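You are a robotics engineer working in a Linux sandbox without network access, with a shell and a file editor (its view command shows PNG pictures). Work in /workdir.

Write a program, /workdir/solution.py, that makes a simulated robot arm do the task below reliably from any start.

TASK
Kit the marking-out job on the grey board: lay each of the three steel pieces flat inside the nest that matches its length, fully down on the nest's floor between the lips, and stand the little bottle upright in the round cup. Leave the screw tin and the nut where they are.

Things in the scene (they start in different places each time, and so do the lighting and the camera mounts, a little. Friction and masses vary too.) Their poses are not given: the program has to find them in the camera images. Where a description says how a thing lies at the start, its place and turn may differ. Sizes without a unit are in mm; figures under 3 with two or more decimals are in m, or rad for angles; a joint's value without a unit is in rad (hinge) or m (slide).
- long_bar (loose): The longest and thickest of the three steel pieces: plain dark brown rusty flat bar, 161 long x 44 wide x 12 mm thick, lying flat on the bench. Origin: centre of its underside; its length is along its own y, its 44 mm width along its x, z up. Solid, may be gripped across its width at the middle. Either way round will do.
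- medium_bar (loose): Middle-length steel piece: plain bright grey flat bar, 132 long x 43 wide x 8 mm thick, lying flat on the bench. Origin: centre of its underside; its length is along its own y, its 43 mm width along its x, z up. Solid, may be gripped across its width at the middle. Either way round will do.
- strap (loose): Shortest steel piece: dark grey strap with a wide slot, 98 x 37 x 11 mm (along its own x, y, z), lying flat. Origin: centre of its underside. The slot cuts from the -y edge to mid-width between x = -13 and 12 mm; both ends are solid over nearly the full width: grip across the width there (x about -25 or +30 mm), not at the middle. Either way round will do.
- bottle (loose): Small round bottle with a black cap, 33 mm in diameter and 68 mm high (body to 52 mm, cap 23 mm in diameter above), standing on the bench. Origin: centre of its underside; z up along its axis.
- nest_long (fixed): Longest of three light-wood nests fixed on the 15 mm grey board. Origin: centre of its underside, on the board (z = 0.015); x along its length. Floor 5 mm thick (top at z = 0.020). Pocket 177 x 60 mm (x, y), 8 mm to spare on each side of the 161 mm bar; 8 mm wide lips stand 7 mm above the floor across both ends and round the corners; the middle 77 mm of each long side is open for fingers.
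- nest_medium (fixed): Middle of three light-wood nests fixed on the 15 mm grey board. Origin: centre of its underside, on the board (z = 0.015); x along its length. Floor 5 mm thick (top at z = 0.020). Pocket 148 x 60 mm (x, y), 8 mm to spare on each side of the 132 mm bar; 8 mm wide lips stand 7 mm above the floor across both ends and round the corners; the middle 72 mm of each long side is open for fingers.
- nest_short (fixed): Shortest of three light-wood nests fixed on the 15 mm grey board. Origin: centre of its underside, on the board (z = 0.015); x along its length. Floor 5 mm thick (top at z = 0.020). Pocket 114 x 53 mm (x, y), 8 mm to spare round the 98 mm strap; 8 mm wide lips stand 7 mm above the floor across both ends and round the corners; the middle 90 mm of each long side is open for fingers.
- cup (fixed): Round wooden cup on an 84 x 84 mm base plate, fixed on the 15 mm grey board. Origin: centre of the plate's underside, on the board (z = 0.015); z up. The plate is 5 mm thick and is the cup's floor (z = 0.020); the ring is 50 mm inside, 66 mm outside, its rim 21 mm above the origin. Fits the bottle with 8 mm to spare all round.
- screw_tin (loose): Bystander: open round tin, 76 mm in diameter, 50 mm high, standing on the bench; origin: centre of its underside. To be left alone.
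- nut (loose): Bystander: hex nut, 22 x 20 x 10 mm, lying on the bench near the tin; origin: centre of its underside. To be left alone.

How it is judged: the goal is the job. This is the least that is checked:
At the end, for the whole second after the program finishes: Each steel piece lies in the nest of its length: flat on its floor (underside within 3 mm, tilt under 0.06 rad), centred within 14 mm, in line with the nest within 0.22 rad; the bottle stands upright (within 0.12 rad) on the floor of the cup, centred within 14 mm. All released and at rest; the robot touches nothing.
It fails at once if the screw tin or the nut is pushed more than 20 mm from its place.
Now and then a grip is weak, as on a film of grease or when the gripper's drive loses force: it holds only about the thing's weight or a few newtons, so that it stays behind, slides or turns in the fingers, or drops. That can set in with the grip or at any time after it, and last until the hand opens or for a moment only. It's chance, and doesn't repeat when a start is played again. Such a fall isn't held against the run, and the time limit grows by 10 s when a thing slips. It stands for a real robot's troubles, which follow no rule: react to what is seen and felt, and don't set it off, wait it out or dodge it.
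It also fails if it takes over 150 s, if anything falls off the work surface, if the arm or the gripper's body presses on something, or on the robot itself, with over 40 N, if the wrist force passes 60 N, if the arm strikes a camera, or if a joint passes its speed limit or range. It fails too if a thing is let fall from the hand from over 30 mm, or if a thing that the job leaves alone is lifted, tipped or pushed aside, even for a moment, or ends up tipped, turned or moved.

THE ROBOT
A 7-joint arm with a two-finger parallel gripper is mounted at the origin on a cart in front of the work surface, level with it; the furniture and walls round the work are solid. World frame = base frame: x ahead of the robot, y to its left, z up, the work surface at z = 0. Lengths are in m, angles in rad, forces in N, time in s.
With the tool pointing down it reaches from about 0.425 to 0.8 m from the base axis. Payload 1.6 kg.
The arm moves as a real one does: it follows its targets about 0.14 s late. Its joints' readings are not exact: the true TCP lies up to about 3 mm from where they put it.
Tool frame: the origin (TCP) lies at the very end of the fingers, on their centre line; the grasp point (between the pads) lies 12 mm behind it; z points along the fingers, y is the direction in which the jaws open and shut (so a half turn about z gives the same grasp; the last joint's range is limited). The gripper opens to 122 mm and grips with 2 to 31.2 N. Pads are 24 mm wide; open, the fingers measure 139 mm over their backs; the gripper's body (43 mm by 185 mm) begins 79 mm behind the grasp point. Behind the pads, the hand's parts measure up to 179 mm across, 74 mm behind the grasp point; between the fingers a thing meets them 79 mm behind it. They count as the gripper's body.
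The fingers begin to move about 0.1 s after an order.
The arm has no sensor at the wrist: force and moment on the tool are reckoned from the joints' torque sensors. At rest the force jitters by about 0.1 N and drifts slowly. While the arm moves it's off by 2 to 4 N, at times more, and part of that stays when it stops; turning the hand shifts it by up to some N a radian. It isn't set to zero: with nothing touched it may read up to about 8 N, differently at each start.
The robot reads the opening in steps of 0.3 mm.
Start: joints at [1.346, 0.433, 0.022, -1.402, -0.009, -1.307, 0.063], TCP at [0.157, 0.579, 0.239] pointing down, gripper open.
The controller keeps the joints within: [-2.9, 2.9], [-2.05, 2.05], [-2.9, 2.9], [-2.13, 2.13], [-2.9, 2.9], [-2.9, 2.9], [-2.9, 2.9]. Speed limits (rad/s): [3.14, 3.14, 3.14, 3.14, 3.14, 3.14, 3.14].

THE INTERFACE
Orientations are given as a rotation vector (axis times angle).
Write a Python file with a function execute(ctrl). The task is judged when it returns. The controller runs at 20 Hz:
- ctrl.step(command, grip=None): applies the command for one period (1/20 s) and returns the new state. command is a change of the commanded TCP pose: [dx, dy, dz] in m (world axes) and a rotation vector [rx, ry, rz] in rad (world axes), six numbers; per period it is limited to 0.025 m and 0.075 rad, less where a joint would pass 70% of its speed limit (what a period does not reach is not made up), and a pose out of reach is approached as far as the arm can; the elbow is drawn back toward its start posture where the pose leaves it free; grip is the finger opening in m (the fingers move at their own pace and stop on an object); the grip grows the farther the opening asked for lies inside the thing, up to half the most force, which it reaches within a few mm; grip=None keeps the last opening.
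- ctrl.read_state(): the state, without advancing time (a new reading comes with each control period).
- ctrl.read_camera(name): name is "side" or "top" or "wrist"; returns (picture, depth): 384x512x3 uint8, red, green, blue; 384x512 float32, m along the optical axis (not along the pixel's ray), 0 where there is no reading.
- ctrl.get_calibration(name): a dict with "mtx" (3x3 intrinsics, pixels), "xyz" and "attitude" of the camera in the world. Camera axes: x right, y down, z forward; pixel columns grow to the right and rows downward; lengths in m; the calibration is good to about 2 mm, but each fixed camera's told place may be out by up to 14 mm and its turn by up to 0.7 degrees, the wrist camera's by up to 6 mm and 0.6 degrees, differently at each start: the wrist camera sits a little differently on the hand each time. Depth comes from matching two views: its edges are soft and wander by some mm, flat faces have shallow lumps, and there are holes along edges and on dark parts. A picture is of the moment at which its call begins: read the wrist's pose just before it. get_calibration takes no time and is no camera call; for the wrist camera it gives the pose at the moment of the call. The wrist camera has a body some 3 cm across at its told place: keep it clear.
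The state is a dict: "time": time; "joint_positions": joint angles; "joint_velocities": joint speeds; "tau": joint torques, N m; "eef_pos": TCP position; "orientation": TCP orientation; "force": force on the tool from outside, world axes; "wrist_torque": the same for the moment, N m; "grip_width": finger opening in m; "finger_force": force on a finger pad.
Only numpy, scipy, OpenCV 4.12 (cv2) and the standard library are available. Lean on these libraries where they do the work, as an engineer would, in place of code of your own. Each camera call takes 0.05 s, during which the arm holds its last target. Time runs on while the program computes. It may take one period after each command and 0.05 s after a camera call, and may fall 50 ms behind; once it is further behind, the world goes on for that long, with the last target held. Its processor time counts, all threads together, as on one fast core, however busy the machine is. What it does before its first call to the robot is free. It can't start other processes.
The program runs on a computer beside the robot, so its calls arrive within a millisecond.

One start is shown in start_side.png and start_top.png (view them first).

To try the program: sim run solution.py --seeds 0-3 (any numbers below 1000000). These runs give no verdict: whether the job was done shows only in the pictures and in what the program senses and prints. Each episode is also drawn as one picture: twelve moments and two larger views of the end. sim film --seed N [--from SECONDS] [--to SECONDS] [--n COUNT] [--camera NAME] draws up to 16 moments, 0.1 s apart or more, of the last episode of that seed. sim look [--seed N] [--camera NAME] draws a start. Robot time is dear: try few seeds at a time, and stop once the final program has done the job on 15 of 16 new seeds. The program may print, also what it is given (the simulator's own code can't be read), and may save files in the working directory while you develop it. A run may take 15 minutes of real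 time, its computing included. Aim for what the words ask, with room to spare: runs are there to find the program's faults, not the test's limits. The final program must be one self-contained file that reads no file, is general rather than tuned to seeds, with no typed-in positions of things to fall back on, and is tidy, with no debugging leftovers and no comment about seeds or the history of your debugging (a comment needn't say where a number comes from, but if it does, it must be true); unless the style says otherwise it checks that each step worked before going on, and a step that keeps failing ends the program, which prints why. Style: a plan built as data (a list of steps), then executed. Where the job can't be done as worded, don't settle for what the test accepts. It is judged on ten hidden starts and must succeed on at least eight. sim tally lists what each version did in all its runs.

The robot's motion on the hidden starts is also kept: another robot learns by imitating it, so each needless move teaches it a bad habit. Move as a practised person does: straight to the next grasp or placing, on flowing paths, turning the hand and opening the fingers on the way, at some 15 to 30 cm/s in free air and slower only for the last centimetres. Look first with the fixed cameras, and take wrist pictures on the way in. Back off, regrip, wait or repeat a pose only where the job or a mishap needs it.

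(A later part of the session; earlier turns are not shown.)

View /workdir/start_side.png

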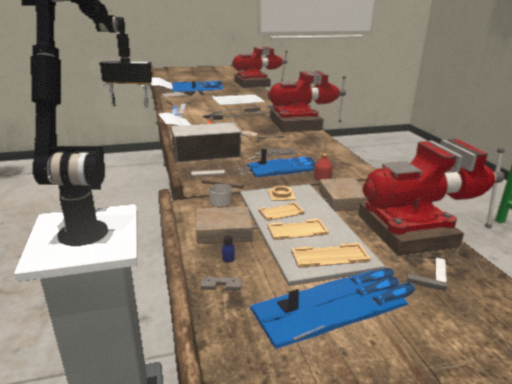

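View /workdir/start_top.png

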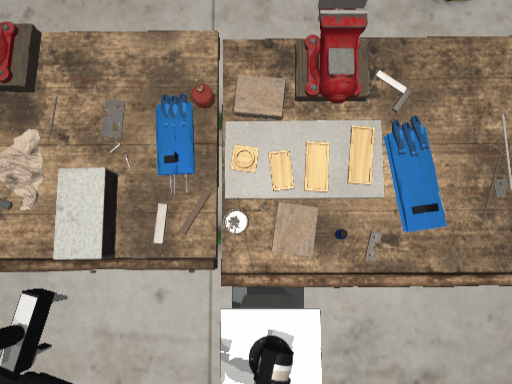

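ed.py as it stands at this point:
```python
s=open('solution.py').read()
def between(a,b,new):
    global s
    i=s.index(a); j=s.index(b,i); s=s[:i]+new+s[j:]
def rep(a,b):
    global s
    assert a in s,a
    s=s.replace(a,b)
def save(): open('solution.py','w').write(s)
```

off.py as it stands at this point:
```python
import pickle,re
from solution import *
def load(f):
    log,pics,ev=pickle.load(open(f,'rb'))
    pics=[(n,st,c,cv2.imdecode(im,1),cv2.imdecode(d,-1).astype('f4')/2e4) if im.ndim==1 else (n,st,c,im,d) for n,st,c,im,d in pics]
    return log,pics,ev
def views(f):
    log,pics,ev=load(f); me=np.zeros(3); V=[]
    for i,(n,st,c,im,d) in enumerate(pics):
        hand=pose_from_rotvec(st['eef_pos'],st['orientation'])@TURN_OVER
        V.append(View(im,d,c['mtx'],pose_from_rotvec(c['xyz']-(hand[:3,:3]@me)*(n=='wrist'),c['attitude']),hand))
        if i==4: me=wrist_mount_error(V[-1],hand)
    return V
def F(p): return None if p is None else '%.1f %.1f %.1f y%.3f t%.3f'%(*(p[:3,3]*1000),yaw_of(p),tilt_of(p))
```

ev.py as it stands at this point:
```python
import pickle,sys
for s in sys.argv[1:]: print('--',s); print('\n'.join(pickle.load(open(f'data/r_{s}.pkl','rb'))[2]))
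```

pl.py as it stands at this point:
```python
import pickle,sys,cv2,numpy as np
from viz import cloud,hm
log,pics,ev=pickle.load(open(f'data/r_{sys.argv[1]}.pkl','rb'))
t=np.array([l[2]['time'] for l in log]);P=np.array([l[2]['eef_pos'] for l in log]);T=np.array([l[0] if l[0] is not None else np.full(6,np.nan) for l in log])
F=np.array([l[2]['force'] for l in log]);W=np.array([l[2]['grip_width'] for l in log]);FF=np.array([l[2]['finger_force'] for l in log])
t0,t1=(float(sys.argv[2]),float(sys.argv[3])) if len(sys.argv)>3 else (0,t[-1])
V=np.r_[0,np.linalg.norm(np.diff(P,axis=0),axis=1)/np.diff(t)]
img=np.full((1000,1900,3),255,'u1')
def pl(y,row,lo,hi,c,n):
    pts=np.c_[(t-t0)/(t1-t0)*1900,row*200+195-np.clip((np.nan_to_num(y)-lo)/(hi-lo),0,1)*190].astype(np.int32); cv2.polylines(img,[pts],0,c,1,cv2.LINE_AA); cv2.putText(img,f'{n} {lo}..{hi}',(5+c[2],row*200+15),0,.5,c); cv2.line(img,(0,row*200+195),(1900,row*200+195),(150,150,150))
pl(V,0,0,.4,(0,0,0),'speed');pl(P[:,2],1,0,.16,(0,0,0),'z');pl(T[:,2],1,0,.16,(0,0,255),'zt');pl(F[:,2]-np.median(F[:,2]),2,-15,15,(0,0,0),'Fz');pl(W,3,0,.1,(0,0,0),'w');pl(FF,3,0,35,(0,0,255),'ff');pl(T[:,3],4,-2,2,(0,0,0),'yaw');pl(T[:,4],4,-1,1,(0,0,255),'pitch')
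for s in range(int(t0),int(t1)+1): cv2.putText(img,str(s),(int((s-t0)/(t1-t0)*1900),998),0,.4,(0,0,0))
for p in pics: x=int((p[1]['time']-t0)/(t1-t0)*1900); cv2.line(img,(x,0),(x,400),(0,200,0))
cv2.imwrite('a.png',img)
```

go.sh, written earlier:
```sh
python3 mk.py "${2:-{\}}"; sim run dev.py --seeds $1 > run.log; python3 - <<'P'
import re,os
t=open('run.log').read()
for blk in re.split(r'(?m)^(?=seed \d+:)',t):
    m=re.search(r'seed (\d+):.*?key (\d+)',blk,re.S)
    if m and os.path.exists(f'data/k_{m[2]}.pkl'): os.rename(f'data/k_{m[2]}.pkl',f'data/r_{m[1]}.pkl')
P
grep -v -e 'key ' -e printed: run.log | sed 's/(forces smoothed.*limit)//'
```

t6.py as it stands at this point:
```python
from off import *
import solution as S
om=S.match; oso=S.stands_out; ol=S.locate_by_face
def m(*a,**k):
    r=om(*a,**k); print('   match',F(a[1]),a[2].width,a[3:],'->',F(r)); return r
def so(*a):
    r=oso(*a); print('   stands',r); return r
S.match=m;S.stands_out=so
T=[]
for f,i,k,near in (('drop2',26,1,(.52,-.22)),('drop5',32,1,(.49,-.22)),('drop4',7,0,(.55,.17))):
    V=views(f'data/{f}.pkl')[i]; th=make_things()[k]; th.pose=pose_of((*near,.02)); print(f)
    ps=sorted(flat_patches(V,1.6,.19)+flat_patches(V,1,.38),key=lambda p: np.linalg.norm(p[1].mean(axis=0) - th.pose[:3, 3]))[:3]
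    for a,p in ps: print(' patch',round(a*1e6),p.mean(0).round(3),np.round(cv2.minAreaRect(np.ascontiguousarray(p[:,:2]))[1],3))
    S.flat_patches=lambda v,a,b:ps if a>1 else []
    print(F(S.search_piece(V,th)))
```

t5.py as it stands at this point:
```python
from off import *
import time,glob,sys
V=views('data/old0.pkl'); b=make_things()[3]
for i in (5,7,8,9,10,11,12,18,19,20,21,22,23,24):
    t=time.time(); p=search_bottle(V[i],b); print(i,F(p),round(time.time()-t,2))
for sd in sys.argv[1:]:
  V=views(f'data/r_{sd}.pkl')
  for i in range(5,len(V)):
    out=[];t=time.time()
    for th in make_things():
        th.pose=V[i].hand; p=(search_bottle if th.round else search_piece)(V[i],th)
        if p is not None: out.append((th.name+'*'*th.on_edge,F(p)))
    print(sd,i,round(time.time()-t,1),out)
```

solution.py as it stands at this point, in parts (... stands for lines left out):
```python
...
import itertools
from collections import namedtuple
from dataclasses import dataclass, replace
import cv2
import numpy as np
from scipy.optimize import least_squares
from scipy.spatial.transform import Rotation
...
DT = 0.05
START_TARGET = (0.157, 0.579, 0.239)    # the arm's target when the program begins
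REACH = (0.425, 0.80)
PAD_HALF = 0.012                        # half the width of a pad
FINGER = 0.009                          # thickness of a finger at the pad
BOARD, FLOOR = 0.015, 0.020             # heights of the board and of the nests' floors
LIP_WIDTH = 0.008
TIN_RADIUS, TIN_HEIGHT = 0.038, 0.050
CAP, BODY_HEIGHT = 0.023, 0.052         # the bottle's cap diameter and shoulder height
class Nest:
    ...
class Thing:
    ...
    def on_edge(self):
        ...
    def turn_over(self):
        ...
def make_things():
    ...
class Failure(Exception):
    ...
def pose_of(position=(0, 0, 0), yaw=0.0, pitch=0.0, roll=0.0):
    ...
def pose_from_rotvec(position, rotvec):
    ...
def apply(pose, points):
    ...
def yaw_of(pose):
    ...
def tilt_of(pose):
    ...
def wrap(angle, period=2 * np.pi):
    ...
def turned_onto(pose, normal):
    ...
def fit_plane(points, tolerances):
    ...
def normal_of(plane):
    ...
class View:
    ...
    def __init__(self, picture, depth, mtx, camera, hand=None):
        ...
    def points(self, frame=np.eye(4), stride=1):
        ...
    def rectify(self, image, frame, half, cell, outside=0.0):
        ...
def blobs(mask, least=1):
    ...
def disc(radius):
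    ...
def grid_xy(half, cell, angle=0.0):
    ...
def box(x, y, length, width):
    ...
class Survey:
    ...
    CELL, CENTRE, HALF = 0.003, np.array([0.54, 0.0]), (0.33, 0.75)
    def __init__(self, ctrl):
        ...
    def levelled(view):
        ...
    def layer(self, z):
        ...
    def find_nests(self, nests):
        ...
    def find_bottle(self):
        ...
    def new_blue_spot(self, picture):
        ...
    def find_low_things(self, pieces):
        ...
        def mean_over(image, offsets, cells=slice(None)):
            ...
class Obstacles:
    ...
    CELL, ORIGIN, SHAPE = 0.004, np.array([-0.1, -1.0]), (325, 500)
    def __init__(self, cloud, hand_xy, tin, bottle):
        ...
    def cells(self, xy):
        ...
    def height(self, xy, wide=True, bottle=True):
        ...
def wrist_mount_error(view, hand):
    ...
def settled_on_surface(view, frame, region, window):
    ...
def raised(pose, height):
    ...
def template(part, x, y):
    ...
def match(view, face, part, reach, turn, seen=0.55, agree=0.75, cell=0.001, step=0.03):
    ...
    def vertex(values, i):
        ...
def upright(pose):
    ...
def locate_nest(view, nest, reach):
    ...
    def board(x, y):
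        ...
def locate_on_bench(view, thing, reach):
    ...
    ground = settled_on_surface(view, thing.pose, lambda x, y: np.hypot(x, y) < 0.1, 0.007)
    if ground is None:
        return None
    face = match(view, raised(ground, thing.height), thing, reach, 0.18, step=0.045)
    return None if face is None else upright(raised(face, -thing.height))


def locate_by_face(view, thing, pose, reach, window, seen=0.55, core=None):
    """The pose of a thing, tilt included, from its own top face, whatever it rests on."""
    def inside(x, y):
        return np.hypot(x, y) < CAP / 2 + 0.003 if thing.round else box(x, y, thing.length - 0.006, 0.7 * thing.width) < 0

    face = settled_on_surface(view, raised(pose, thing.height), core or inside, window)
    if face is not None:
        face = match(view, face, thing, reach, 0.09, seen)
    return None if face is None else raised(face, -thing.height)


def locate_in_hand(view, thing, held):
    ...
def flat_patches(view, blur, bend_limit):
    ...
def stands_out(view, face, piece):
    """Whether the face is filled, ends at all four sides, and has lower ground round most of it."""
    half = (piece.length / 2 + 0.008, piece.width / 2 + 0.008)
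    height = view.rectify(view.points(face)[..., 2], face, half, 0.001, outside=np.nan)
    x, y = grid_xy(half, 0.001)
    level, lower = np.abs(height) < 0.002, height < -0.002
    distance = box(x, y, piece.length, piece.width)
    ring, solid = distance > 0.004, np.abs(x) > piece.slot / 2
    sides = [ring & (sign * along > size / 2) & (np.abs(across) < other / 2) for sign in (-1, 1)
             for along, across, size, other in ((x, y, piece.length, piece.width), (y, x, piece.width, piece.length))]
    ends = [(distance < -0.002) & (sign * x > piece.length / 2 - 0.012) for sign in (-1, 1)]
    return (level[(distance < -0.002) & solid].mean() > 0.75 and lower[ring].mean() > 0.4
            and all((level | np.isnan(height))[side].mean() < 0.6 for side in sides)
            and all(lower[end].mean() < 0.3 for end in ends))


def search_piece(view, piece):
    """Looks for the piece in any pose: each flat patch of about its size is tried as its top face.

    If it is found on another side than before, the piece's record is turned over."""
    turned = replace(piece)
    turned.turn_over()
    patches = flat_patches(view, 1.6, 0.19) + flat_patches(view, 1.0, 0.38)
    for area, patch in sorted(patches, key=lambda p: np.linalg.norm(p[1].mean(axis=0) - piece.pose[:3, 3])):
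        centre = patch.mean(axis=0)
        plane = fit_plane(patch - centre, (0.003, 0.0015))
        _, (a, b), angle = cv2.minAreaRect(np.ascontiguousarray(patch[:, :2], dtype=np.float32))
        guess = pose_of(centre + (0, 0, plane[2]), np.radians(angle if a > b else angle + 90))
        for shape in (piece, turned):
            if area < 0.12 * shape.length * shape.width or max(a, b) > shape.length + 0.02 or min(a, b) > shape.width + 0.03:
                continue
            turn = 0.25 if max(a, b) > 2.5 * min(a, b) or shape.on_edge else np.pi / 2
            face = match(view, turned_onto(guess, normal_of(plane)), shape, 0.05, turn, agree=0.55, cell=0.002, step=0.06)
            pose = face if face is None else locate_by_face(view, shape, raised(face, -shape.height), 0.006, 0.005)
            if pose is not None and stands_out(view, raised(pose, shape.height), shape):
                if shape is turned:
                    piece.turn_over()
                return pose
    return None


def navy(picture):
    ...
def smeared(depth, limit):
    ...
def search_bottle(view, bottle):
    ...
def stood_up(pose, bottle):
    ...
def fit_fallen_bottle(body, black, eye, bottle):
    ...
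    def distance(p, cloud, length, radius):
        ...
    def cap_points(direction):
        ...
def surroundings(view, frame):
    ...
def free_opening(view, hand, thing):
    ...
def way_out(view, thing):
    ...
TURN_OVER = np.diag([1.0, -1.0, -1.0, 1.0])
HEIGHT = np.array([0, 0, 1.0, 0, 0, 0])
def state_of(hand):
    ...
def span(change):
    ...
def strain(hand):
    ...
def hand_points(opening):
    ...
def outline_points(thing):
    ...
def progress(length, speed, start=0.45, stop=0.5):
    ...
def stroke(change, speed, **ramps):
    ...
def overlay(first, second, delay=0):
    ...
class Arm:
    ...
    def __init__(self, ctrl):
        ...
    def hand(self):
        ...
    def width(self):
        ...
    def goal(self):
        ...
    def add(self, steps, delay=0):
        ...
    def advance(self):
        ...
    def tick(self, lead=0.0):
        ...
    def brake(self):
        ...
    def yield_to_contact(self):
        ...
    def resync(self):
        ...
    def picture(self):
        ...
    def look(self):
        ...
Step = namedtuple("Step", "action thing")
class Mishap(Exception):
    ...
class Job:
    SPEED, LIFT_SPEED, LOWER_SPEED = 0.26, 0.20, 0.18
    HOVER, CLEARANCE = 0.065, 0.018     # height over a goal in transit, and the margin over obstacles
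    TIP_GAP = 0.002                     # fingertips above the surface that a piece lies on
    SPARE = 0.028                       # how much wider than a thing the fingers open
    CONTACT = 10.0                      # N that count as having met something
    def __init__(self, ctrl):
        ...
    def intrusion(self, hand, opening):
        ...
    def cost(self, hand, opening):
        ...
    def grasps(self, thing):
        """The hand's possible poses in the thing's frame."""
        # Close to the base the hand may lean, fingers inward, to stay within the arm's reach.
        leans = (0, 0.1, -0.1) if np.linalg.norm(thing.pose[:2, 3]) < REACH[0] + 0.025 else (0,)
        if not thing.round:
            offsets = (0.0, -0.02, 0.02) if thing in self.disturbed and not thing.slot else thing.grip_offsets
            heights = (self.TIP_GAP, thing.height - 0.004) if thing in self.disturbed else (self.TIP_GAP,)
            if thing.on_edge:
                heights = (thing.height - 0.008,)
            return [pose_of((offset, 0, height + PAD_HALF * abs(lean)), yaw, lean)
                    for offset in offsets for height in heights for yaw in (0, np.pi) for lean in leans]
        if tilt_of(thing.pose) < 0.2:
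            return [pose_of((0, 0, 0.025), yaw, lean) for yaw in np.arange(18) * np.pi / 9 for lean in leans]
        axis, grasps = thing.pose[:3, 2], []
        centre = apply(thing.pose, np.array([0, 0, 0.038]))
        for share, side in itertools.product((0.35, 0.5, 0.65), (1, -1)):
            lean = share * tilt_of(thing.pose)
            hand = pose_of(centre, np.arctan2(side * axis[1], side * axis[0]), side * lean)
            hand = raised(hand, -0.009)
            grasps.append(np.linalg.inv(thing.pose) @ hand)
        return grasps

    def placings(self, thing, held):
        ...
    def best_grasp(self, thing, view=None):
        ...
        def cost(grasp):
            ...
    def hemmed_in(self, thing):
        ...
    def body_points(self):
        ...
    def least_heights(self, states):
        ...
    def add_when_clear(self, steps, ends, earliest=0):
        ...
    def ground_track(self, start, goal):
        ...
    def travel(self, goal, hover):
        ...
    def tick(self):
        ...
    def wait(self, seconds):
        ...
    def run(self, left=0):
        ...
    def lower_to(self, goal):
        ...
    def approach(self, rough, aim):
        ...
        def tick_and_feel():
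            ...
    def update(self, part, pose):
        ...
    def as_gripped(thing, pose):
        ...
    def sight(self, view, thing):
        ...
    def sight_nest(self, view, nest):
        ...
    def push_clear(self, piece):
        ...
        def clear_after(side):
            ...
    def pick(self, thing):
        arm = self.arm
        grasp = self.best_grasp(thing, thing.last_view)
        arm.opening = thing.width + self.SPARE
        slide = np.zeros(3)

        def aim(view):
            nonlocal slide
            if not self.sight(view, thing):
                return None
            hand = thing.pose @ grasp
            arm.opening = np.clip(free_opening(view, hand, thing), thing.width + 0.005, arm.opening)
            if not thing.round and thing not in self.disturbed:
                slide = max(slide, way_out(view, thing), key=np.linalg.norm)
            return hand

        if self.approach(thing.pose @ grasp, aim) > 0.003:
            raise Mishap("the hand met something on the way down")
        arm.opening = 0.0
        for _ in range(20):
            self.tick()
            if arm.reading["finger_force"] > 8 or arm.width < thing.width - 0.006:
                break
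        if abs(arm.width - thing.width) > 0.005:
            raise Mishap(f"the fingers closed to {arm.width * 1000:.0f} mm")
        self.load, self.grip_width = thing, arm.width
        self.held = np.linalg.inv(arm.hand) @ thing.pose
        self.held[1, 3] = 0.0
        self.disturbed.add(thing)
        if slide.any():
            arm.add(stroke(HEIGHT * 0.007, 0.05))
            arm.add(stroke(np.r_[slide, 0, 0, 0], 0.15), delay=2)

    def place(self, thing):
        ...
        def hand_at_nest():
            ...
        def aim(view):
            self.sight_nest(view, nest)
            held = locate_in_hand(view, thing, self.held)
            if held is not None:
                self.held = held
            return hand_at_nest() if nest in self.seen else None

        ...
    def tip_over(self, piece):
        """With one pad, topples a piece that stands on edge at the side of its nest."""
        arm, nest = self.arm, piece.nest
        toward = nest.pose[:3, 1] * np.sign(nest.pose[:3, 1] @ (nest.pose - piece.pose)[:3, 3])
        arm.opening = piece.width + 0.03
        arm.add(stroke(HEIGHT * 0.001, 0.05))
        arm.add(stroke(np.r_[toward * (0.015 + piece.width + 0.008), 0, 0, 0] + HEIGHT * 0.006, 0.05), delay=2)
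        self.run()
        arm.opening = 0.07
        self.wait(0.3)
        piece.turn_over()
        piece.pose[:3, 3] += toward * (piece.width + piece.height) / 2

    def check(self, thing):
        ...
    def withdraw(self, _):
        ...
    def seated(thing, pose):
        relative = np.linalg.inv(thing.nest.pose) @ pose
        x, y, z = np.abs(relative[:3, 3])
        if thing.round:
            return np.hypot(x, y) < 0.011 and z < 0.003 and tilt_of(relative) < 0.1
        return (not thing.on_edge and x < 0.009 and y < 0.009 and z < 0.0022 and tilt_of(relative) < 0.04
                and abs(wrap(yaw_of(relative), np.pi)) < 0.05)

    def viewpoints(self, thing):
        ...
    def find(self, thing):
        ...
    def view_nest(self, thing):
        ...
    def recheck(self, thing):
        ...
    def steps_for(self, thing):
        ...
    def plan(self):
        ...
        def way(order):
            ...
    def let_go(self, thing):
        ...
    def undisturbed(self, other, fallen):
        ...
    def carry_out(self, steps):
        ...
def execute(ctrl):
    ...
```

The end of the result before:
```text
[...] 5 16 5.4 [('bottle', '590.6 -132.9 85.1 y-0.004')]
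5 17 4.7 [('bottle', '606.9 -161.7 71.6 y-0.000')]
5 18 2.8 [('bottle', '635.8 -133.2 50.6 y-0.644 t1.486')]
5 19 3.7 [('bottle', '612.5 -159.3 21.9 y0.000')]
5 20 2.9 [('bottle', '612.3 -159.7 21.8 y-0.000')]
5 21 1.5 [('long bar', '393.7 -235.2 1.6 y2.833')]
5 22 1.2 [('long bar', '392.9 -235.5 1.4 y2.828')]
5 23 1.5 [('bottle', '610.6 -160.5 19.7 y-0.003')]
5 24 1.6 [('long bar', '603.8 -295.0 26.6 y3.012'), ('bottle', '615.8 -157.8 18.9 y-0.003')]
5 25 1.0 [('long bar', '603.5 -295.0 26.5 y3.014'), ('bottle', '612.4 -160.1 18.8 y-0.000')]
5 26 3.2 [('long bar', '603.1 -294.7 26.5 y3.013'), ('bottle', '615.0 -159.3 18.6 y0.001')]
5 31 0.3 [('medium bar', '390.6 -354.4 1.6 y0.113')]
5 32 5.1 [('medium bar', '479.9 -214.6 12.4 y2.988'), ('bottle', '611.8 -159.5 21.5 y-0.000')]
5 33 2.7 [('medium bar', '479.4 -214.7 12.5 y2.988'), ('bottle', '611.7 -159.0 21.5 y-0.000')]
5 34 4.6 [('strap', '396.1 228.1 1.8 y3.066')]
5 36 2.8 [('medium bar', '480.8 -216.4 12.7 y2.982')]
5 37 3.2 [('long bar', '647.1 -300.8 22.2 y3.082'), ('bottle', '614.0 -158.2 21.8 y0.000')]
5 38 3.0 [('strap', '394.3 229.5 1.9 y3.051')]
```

```bash
cd /workdir; python3 - <<'E'
from ed import *
rep("    return (level[(distance < -0.002) & solid].mean() > 0.75 and","    return (np.mean(np.abs(height[(distance < -0.002) & solid]) < 0.0013) > 0.7 and")
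rep("level, lower = np.abs(height) < 0.002, height < -0.002","level, lower = np.abs(height) < 0.0025, height < -0.0025")
rep("def locate_by_face(view, thing, pose, reach, window, seen=0.55, core=None):","def locate_by_face(view, thing, pose, reach, window, core=None, **limits):")
rep("match(view, face, thing, reach, 0.09, seen)","match(view, face, thing, reach, 0.09, **limits)")
rep("            pose = face if face is None else locate_by_face(view, shape, raised(face, -shape.height), 0.006, 0.005)\n",
"            if face is None:\n                continue\n            pose = locate_by_face(view, shape, raised(face, -shape.height), 0.006, 0.005, agree=0.5)\n")
rep("heights = (self.TIP_GAP, thing.height - 0.004) if thing in self.disturbed else (self.TIP_GAP,)","heights = np.arange(self.TIP_GAP, thing.height - 0.003, 0.0025) if thing in self.disturbed else (self.TIP_GAP,)")
rep("    patches = flat_patches(view, 1.6, 0.19) + flat_patches(view, 1.0, 0.38)\n","    patches = flat_patches(view, 1.6, 0.19) + flat_patches(view, 1.0, 0.38)\n")
save()
E
python3 - <<'E'
from off import *
for f,i,k,near in (('drop2',26,1,(.52,-.22)),('drop2',27,1,(.52,-.22)),('drop5',32,1,(.49,-.22)),('drop5',33,1,(.49,-.22)),('drop4',7,0,(.55,.17)),('drop4',8,0,(.55,.17)),('drop2',30,0,(.55,-.27)),('drop2',31,0,(.55,-.27)),('drop4',10,0,(.4,.1)),('drop0',22,2,(.6,-.27)),('drop0',33,0,(.55,-.1)),('drop0',43,1,(.65,.1))):
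    V=views(f'data/{f}.pkl')[i]; th=make_things()[k]; th.pose=pose_of((*near,.02)); print(f,i,F(search_piece(V,th)),th.on_edge)
E
python3 mk.py; cat dev.py > edge.py; cat >> edge.py <<'E'

_plan=Job.plan
def _drop(self,t):
    arm=self.arm
    hand=t.nest.pose@pose_of((0,self.off,0.024))@min((pose_of(yaw=y)@np.linalg.inv(self.held) for y in (0,np.pi)),key=lambda p:abs(yaw_of(p)))
    def aim(v):
        self.sight_nest(v,t.nest); return t.nest.pose@pose_of((0,self.off,0.024))@min((pose_of(yaw=y)@np.linalg.inv(self.held) for y in (0,np.pi)),key=lambda p:abs(yaw_of(p)))
    self.approach(hand,aim); arm.opening=.09; self.wait(1.)
_place=Job.place
def _pl(self,t):
    if self.n<3 and not t.on_edge and not self.done:
        self.off=(.0405,.043,.039)[self.n]*(-1 if t.nest.pose[1,3]>0 else 1); self.n+=1; _drop(self,t)
    self.done|=t.on_edge
    _place(self,t)
_pl.__name__='place'
Job.place=_pl; Job.n=0; Job.done=False
Job.plan=lambda self:[s for s in _plan(self) if s.thing in (None,self.things[0])]
E
sed 's/python3 mk.py "${2:-{\\}}"; sim run dev.py/sim run $2/' go.sh > go2.sh; bash go2.sh 3,4 edge.py;  python3 ev.py 3 4| grep -v -e 'way_out' -e locate_
```

```text
drop2 26 531.4 -223.8 21.2 y0.039 t0.175 False
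drop2 27 531.1 -224.0 20.9 y0.036 t0.172 False
drop5 32 479.9 -214.6 12.4 y2.988 t0.166 False
drop5 33 479.4 -214.7 12.5 y2.988 t0.166 False
drop4 7 None False
drop4 8 552.9 170.2 -8.4 y0.008 t0.190 True
drop2 30 None False
drop2 31 None False
drop4 10 None False
drop0 22 577.0 -274.3 26.7 y2.929 t0.087 False
drop0 33 544.3 -121.9 33.4 y2.911 t0.206 False
drop0 43 626.6 108.4 28.3 y0.074 t0.117 False
seed 3: ran (26.81 s, 0.91 s of it while the program computed)
  peaks : {'wrist_N': 14.18, 'joint_speed': 0.22}
    place long bar: it did not go fully down
    long bar in nest: 0.1 0.0 1.5 y0.002 t0.000
    check long bar: it is not seen to lie properly in its nest
    place long bar: it slipped from the fingers
    long bar in nest: 1.0 2.9 0.8 y0.006 t0.002
    check long bar: it is not seen to lie properly in its nest
    long bar in nest: 0.3 1.1 0.1 y0.012 t0.004
    Done: all three pieces lie in their nests and the bottle stands in the cup.
seed 4: ran (24.88 s, 0.98 s of it while the program computed)
  peaks : {'wrist_N': 7.58, 'joint_speed': 0.22}
    long bar in nest: 0.2 -1.5 0.8 y0.001 t0.001
    check long bar: it is not seen to lie properly in its nest
    long bar in nest: -0.7 1.6 1.5 y-3.141 t0.002
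    check long bar: it is not seen to lie properly in its nest
    long bar in nest: 0.4 6.8 0.1 y-3.134 t0.041
    check long bar: it is not seen to lie properly in its nest
    Done: all three pieces lie in their nests and the bottle stands in the cup.
seed 3 drawn, picture: /workdir/pics/film_55_3.png
seed 4 drawn, picture: /workdir/pics/film_55_4.png
2 run
-- 3
0.25 #4   wrist_mount_error  [-0.0007 -0.0008  0.001 ]
0.35 #4 pick long bar 480.0 240.0 0.0 y0.262 t0.000
3.30 #6   rest 1.5
3.60 #6   width 0.0198 held 0.0 0.0 -1.0 y-0.002 t0.001
6.20 #8   rest 0.7
7.20 #8 place long bar 614.1 -54.6 22.0 y0.031 t0.000
8.30 #10   rest 5.3
9.50 #12   rest 1.5
9.55 #12 check long bar 614.6 -55.4 24.1 y0.032 t0.000
9.65 #13 MISHAP it is not seen to lie properly in its nest
9.90 #13 find long bar 614.6 -55.4 24.1 y0.032 t0.000
11.10 #14   search_piece long bar 612.6 10.0 17.6 y0.045 t0.022
11.10 #14 pick long bar 612.7 9.9 17.6 y0.045 t0.000
12.48 #16   rest 1.0
12.68 #16   width 0.0198 held -0.3 0.0 -2.0 y-0.001 t0.001
13.08 #18 find long bar 604.6 8.9 28.8 y0.048 t0.026
14.09 #19   search_piece long bar 604.8 10.0 17.3 y0.049 t0.012
14.09 #19 pick long bar 604.8 9.9 17.3 y0.049 t0.000
15.38 #21   rest 1.0
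15.57 #21   width 0.0198 held -0.1 0.0 -0.8 y-0.001 t0.001
17.02 #23   rest 0.0
18.02 #23 place long bar 614.3 -54.9 21.8 y0.029 t0.000
19.12 #25   rest 1.1
19.18 #25 check long bar 615.3 -52.6 23.4 y0.035 t0.002
19.27 #26 MISHAP it is not seen to lie properly in its nest
19.52 #26 find long bar 615.3 -52.6 23.4 y0.035 t0.002
20.86 #27   search_piece long bar 612.2 11.8 17.6 y0.022 t0.017
20.92 #27 pick long bar 612.2 11.7 17.6 y0.022 t0.000
22.32 #29   rest 0.9
22.57 #29   width 0.0198 held -0.4 0.0 -4.3 y0.001 t0.001
22.57 #29 place long bar 614.6 -55.2 22.2 y0.030 t0.000
24.07 #31   rest 1.0
24.22 #31 check long bar 614.4 -54.5 23.4 y0.032 t0.000
-- 4
0.25 #4   wrist_mount_error  [ 0.0004 -0.0006 -0.0044]
0.36 #4 pick long bar 456.0 348.0 0.0 y-0.175 t0.000
2.96 #6   rest 1.0
3.26 #6   width 0.0198 held -1.0 0.0 -0.6 y-0.000 t0.005
5.96 #8   rest 1.0
6.96 #8 place long bar 617.0 77.3 21.2 y-0.146 t0.000
8.06 #10   rest 0.8
8.11 #10 check long bar 616.9 76.2 22.1 y-0.146 t0.001
8.21 #11 MISHAP it is not seen to lie properly in its nest
8.46 #11 find long bar 616.9 76.2 22.1 y-0.146 t0.001
9.66 #12   search_piece long bar 607.7 13.4 15.9 y3.004 t0.007
9.72 #12 pick long bar 607.8 13.5 15.9 y3.004 t0.000
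11.10 #14   rest 1.2
11.35 #14   width 0.0198 held -0.4 0.0 -5.3 y3.133 t0.009
12.75 #16   rest 0.8
13.75 #16 place long bar 616.5 76.5 21.5 y-0.145 t0.000
14.80 #18   rest 1.5
14.85 #18 check long bar 616.5 79.5 22.9 y2.997 t0.002
14.95 #19 MISHAP it is not seen to lie properly in its nest
15.20 #19 find long bar 616.5 79.5 22.9 y2.997 t0.002
16.55 #20   search_piece long bar 608.5 18.1 15.0 y3.019 t0.006
16.55 #20 pick long bar 608.5 18.2 15.0 y3.019 t0.000
17.91 #22   rest 1.1
18.21 #22   width 0.0118 held -0.3 0.0 -12.8 y3.141 t0.001
18.21 #22 place long bar 617.5 77.7 21.2 y-0.144 t0.000
19.46 #24   rest 1.1
19.61 #24 tip_over long bar 613.5 61.2 22.5 y3.001 t0.003
21.21 #24 check long bar 615.9 77.5 22.5 y3.001 t0.003
21.31 #25 MISHAP it is not seen to lie properly in its nest
21.56 #25 find long bar 618.1 84.7 21.3 y3.003 t0.041
22.66 #26   search_piece long bar 617.6 84.3 21.1 y3.007 t0.007
```

```bash
cd /workdir; python3 - <<'E'
from ed import *
rep('''        return (not thing.on_edge and x < 0.009 and y < 0.009 and z < 0.0022 and tilt_of(relative) < 0.04
                and abs(wrap(yaw_of(relative), np.pi)) < 0.05)''','''        pitch, roll = np.abs(relative[2, :2])
        return (not thing.on_edge and x < 0.009 and y < 0.009 and z < 0.0022 and pitch < 0.025 and roll < 0.08
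                and abs(wrap(yaw_of(relative), np.pi)) < 0.05)''')
rep('''        if abs(arm.width - thing.width) > 0.005:
''','''        if not thing.round and abs(arm.width - thing.height) < abs(arm.width - thing.width) < 0.03 and arm.width > 0.006:
            # A piece that was lying aslant has been squeezed onto its other side.
            thing.pose = raised(thing.pose, (thing.height - thing.width) / 2)
            thing.turn_over()
        if abs(arm.width - thing.width) > 0.005:
''')
rep('''        arm, nest = self.arm, piece.nest
        toward''','''        if not piece.on_edge:
            return
        arm, nest = self.arm, piece.nest
        toward''')
rep('''            held = locate_in_hand(view, thing, self.held)
''','''            if thing.round and arm.width < CAP + 0.003 < self.grip_width:
                # The bottle has slid down and is now held by its cap.
                self.grip_width = arm.width
                self.held[:3, 3] = (0, 0, 0.008) - self.held[:3, 2] * (BODY_HEIGHT + thing.height) / 2
            held = locate_in_hand(view, thing, self.held)
''')
save()
E
bash go.sh 100-111
```

```text
seed 100: ran (35.21 s, 0.76 s of it while the program computed)
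  peaks : {'wrist_N': 7.06, 'joint_speed': 0.4}
    strap in nest: 0.2 -0.8 -0.0 y-3.131 t0.003
    bottle in nest: 0.3 0.2 -0.2 y1.398 t0.000
    medium bar in nest: 0.9 -0.0 -0.0 y0.016 t0.002
    long bar in nest: 0.1 -0.2 0.0 y0.021 t0.003
    Done: all three pieces lie in their nests and the bottle stands in the cup.
seed 101: ran (31.72 s, 0.72 s of it while the program computed)
  peaks : {'wrist_N': 4.45, 'joint_speed': 0.25}
    bottle in nest: -0.0 1.3 -0.0 y-1.392 t0.000
    place strap: it slipped from the fingers
    strap in nest: -0.3 0.1 0.0 y0.007 t0.003
    medium bar in nest: 0.1 -0.0 0.1 y0.018 t0.003
    place long bar: it slipped from the fingers
    long bar in nest: 0.6 -0.4 0.1 y-3.122 t0.004
    Done: all three pieces lie in their nests and the bottle stands in the cup.
seed 102: ran (32.55 s, 0.75 s of it while the program computed)
  peaks : {'wrist_N': 5.88, 'joint_speed': 0.2}
    place strap: it slipped from the fingers
    strap in nest: -0.4 0.2 -0.0 y0.011 t0.001
    bottle in nest: 0.2 1.2 -0.2 y-0.344 t0.000
    place medium bar: it slipped from the fingers
    medium bar in nest: 0.9 0.0 0.0 y0.009 t0.005
    long bar in nest: 0.7 -0.5 -0.0 y0.010 t0.004
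    Done: all three pieces lie in their nests and the bottle stands in the cup.
seed 103: ran (32.72 s, 0.62 s of it while the program computed)
  peaks : {'wrist_N': 6.08, 'joint_speed': 0.42}
    strap in nest: -0.5 -1.4 -0.1 y-3.106 t0.003
    bottle in nest: -0.6 -1.2 -0.5 y-0.000 t0.000
    long bar in nest: 0.9 0.4 -0.0 y0.018 t0.004
    medium bar in nest: 0.5 -0.2 -0.1 y0.016 t0.005
    Done: all three pieces lie in their nests and the bottle stands in the cup.
seed 104: ran (32.76 s, 0.61 s of it while the program computed)
  peaks : {'wrist_N': 8.22, 'joint_speed': 0.34}
    strap in nest: 0.3 0.4 0.0 y0.026 t0.004
    medium bar in nest: 1.9 0.8 0.0 y0.014 t0.007
    bottle in nest: 0.7 0.1 -0.0 y1.397 t0.000
    long bar in nest: 0.5 -1.1 0.0 y0.019 t0.006
    Done: all three pieces lie in their nests and the bottle stands in the cup.
seed 105: ran (30.92 s, 0.72 s of it while the program computed)
  peaks : {'wrist_N': 5.5, 'joint_speed': 0.2}
    bottle in nest: -0.9 1.3 -0.4 y-1.394 t0.000
    strap in nest: -0.5 0.5 -0.1 y0.023 t0.004
    medium bar in nest: -0.1 -1.1 0.0 y0.013 t0.002
    place long bar: it slipped from the fingers
    long bar in nest: 1.2 0.4 0.0 y-3.124 t0.004
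    Done: all three pieces lie in their nests and the bottle stands in the cup.
seed 106: ran (27.14 s, 0.49 s of it while the program computed)
  peaks : {'wrist_N': 6.84, 'joint_speed': 0.36}
    strap in nest: 0.1 0.3 -0.1 y-3.116 t0.010
    medium bar in nest: 0.4 -0.6 -0.0 y0.013 t0.009
    bottle in nest: 0.3 0.7 -0.5 y0.700 t0.000
    long bar in nest: 0.7 0.5 -0.1 y0.015 t0.010
    Done: all three pieces lie in their nests and the bottle stands in the cup.
seed 107: ran (25.78 s, 0.48 s of it while the program computed)
  peaks : {'wrist_N': 8.32, 'joint_speed': 0.29}
    strap in nest: 0.2 0.3 0.0 y-0.021 t0.008
    long bar in nest: 1.1 -0.4 0.1 y0.011 t0.010
    medium bar in nest: 0.4 0.4 0.0 y0.015 t0.011
    bottle in nest: 0.2 1.2 -0.2 y-0.345 t0.000
    Done: all three pieces lie in their nests and the bottle stands in the cup.
seed 108: ran (28.67 s, 0.88 s of it while the program computed)
  peaks : {'wrist_N': 7.82, 'joint_speed': 0.38}
    long bar in nest: -0.2 0.2 -0.0 y-3.126 t0.005
    bottle in nest: 0.7 0.3 -0.3 y-1.741 t0.000
    medium bar in nest: 0.3 -0.6 -0.0 y0.006 t0.004
    strap in nest: -0.9 -1.5 -0.0 y-0.002 t0.002
    Done: all three pieces lie in their nests and the bottle stands in the cup.
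seed 109: ran (28.65 s, 0.4 s of it while the program computed)
  peaks : {'wrist_N': 8.33, 'joint_speed': 0.45}
    medium bar in nest: 0.4 -1.0 -0.0 y-3.133 t0.006
    place long bar: it slipped from the fingers
    long bar in nest: 0.5 -0.3 -0.0 y-3.129 t0.008
    strap in nest: -0.2 -1.9 -0.0 y0.011 t0.009
    bottle in nest: 0.1 0.3 -0.2 y0.003 t0.000
    Done: all three pieces lie in their nests and the bottle stands in the cup.
seed 110: ran (34.25 s, 0.4 s of it while the program computed)
  peaks : {'wrist_N': 8.45, 'joint_speed': 0.27}
    long bar in nest: 0.8 0.2 0.1 y0.018 t0.006
    medium bar in nest: 0.7 0.7 0.1 y0.019 t0.005
    bottle in nest: 0.3 0.8 0.1 y0.003 t0.000
    strap in nest: 0.3 -0.7 0.0 y-0.006 t0.005
    Done: all three pieces lie in their nests and the bottle stands in the cup.
seed 111: ran (27.24 s, 0.34 s of it while the program computed)
  peaks : {'wrist_N': 5.84, 'joint_speed': 0.15}
    medium bar in nest: 1.0 -0.5 0.0 y0.012 t0.007
    long bar in nest: 0.8 -1.0 0.0 y0.012 t0.010
    bottle in nest: 0.1 0.3 -0.2 y0.001 t0.000
    strap in nest: -0.1 0.7 -0.1 y0.008 t0.008
    Done: all three pieces lie in their nests and the bottle stands in the cup.
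seed 100 drawn, picture: /workdir/pics/film_67_100.png
seed 101 drawn, picture: /workdir/pics/film_67_101.png
seed 102 drawn, picture: /workdir/pics/film_67_102.png
seed 103 drawn, picture: /workdir/pics/film_67_103.png
seed 104 drawn, picture: /workdir/pics/film_67_104.png
seed 105 drawn, picture: /workdir/pics/film_67_105.png
seed 106 drawn, picture: /workdir/pics/film_67_106.png
seed 107 drawn, picture: /workdir/pics/film_67_107.png
seed 108 drawn, picture: /workdir/pics/film_67_108.png
seed 109 drawn, picture: /workdir/pics/film_67_109.png
seed 110 drawn, picture: /workdir/pics/film_67_110.png
seed 111 drawn, picture: /workdir/pics/film_67_111.png
12 run
```

```bash
cd /workdir; for s in $(seq 100 111); do python3 ev.py $s | grep -e '^--' -e push -e 'bench.*None' -e 'hand.*None' -e MISHAP -e 'way_out.*[1-9]\.\?[0-9]* .*\]' | grep -v '\[0. 0. 0.\]' ; done; python3 ev.py 100 109 | grep -v -e locate -e way_; cat > xy.py <<'E'
from off import *
import sys
T=[]
for sd in sys.argv[1:]:
    log,pics,ev=load(f'data/r_{sd}.pkl'); n,st,c,im,d=pics[0]
    img=cv2.resize(im[...,::-1],None,fx=2,fy=2); R=Rotation.from_rotvec(c['attitude']).as_matrix()
    P=np.array([l[2]['eef_pos'] for l in log]); P[:,2]=.01; p=(P-c['xyz'])@R@c['mtx'].T; p=(p[:,:2]/p[:,2:]*2).astype(int)
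    for a,b,l in zip(p,p[1:],log): cv2.line(img,tuple(a),tuple(b),(0,0,255) if l[2]['finger_force']>5 else (0,255,0),1,cv2.LINE_AA)
    img=img[220:620,160:820].copy(); cv2.putText(img,sd,(5,20),0,.7,(0,255,255),2); T.append(img)
cv2.imwrite('b.png',np.vstack([np.hstack(T[i:i+3]) for i in range(0,len(T),3)]))
E
python3 xy.py $(seq 100 111); python3 pl.py 109
```

View /workdir/b.png

View /workdir/a.png

```text
-- 100
9.64 #10   locate_on_bench bottle None
20.73 #20 push_clear long bar 437.3 412.3 0.0 y0.087 t0.000
-- 101
2.03 #5   locate_on_bench bottle None
9.88 #12 MISHAP it slipped from the fingers
24.06 #25 MISHAP it slipped from the fingers
-- 102
3.65 #6 MISHAP it slipped from the fingers
10.61 #13   locate_on_bench bottle None
19.36 #20 MISHAP it slipped from the fingers
-- 103
19.51 #19 push_clear medium bar 458.0 406.5 0.0 y0.087 t0.000
-- 104
2.08 #5   way_out strap [-0.0277 -0.      0.    ]
2.48 #6   way_out strap [-0.0295  0.0001  0.    ]
18.58 #19 push_clear long bar 453.8 457.5 0.0 y-0.087 t0.000
-- 105
19.47 #20   locate_on_bench long bar None
19.82 #21   way_out long bar [-0.0125  0.0006  0.    ]
20.22 #22   way_out long bar [-0.0126  0.0006  0.    ]
21.62 #22 MISHAP it slipped from the fingers
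-- 106
-- 107
-- 108
-- 109
8.50 #10   locate_on_bench long bar None
10.65 #12 MISHAP it slipped from the fingers
-- 110
2.24 #5   way_out long bar [-0.0437  0.0056 -0.    ]
2.64 #6   way_out long bar [-0.0435  0.0055 -0.    ]
14.74 #15   locate_on_bench bottle None
19.79 #20 push_clear strap 517.0 434.2 0.0 y0.349 t0.000
-- 111
-- 100
0.25 #4   wrist_mount_error  [-0.0046  0.0002 -0.0003]
0.33 #4 pick strap 444.0 282.0 0.0 y-0.436 t0.000
3.24 #6   rest 0.7
3.54 #6   width 0.0348 held 24.8 0.0 -1.5 y3.139 t0.001
3.54 #6 place strap 593.0 88.8 20.0 y-0.077 t0.000
7.49 #8   rest 0.8
7.64 #8 check strap 597.5 89.7 23.0 y3.059 t0.001
7.74 #9 pick bottle 345.7 -257.6 0.0 y0.000 t0.000
10.99 #12   rest 0.8
11.29 #12   width 0.0322 held -0.1 0.0 -24.7 y-0.002 t0.001
11.29 #12 place bottle 680.1 -150.5 20.0 y-1.571 t0.000
13.94 #14   rest 1.0
14.09 #14 check bottle 683.6 -148.7 23.8 y-0.172 t0.000
14.19 #15 pick medium bar 394.4 -349.7 0.0 y0.175 t0.000
17.24 #17   rest 0.8
17.54 #17   width 0.0297 held 0.2 0.0 -1.7 y-0.002 t0.000
17.54 #17 place medium bar 629.2 -39.4 20.0 y0.142 t0.000
20.41 #19   rest 0.8
20.56 #19 check medium bar 630.6 -36.1 23.4 y0.146 t0.001
20.73 #20 push_clear long bar 437.3 412.3 0.0 y0.087 t0.000
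23.98 #22   rest 0.8
24.83 #22 pick long bar 438.4 391.8 2.6 y0.081 t0.000
27.68 #24   rest 0.9
27.98 #24   width 0.0198 held 0.9 0.0 -1.0 y-0.004 t0.001
27.98 #24 place long bar 620.2 -303.4 20.0 y-0.165 t0.000
32.18 #26   rest 0.8
32.33 #26 check long bar 620.6 -302.3 23.5 y-0.165 t0.001
-- 109
0.25 #4   wrist_mount_error  [ 0.0008 -0.0058  0.0003]
0.35 #4 pick medium bar 462.0 378.0 0.0 y-0.349 t0.000
2.90 #6   rest 1.0
3.20 #6   width 0.0297 held -0.3 0.0 -1.4 y3.139 t0.000
3.20 #6 place medium bar 649.4 80.3 20.0 y0.000 t0.000
7.05 #8   rest 0.7
7.20 #8 check medium bar 640.0 79.4 22.6 y3.136 t0.000
7.30 #9 pick long bar 478.0 246.4 0.0 y-0.349 t0.000
9.80 #12   rest 0.8
10.10 #12   width 0.0198 held 0.1 0.0 -0.6 y-0.003 t0.001
10.10 #12 place long bar 630.4 -36.4 20.0 y-0.055 t0.000
10.65 #12 MISHAP it slipped from the fingers
10.65 #12 find long bar 481.1 229.3 43.1 y-0.338 t0.001
11.60 #13   search_piece long bar 479.7 232.5 1.7 y2.772 t0.003
11.60 #13 pick long bar 479.7 232.5 1.7 y2.772 t0.000
12.76 #15   rest 1.2
13.06 #15   width 0.0198 held -0.1 0.0 -1.8 y3.139 t0.001
13.06 #15 place long bar 630.4 -36.4 20.0 y-0.055 t0.000
15.61 #17   rest 0.7
15.76 #17 check long bar 627.4 -35.8 22.8 y3.082 t0.001
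15.86 #18 pick strap 410.4 -211.2 0.0 y0.087 t0.000
18.26 #20   rest 0.9
18.56 #20   width 0.0345 held 24.9 0.0 -1.6 y-0.002 t0.000
18.56 #20 place strap 660.8 -270.4 20.0 y0.000 t0.000
20.91 #22   rest 1.1
21.06 #22 check strap 656.9 -271.1 23.4 y-0.001 t0.001
21.16 #23 pick bottle 427.3 -327.4 0.0 y0.000 t0.000
23.36 #25   rest 0.9
23.66 #25   width 0.0322 held 0.0 0.0 -24.7 y-0.002 t0.000
23.66 #25 place bottle 643.3 -152.5 20.0 y0.111 t0.000
26.01 #27   rest 0.9
26.16 #27 check bottle 643.1 -152.4 23.0 y0.114 t0.001
```

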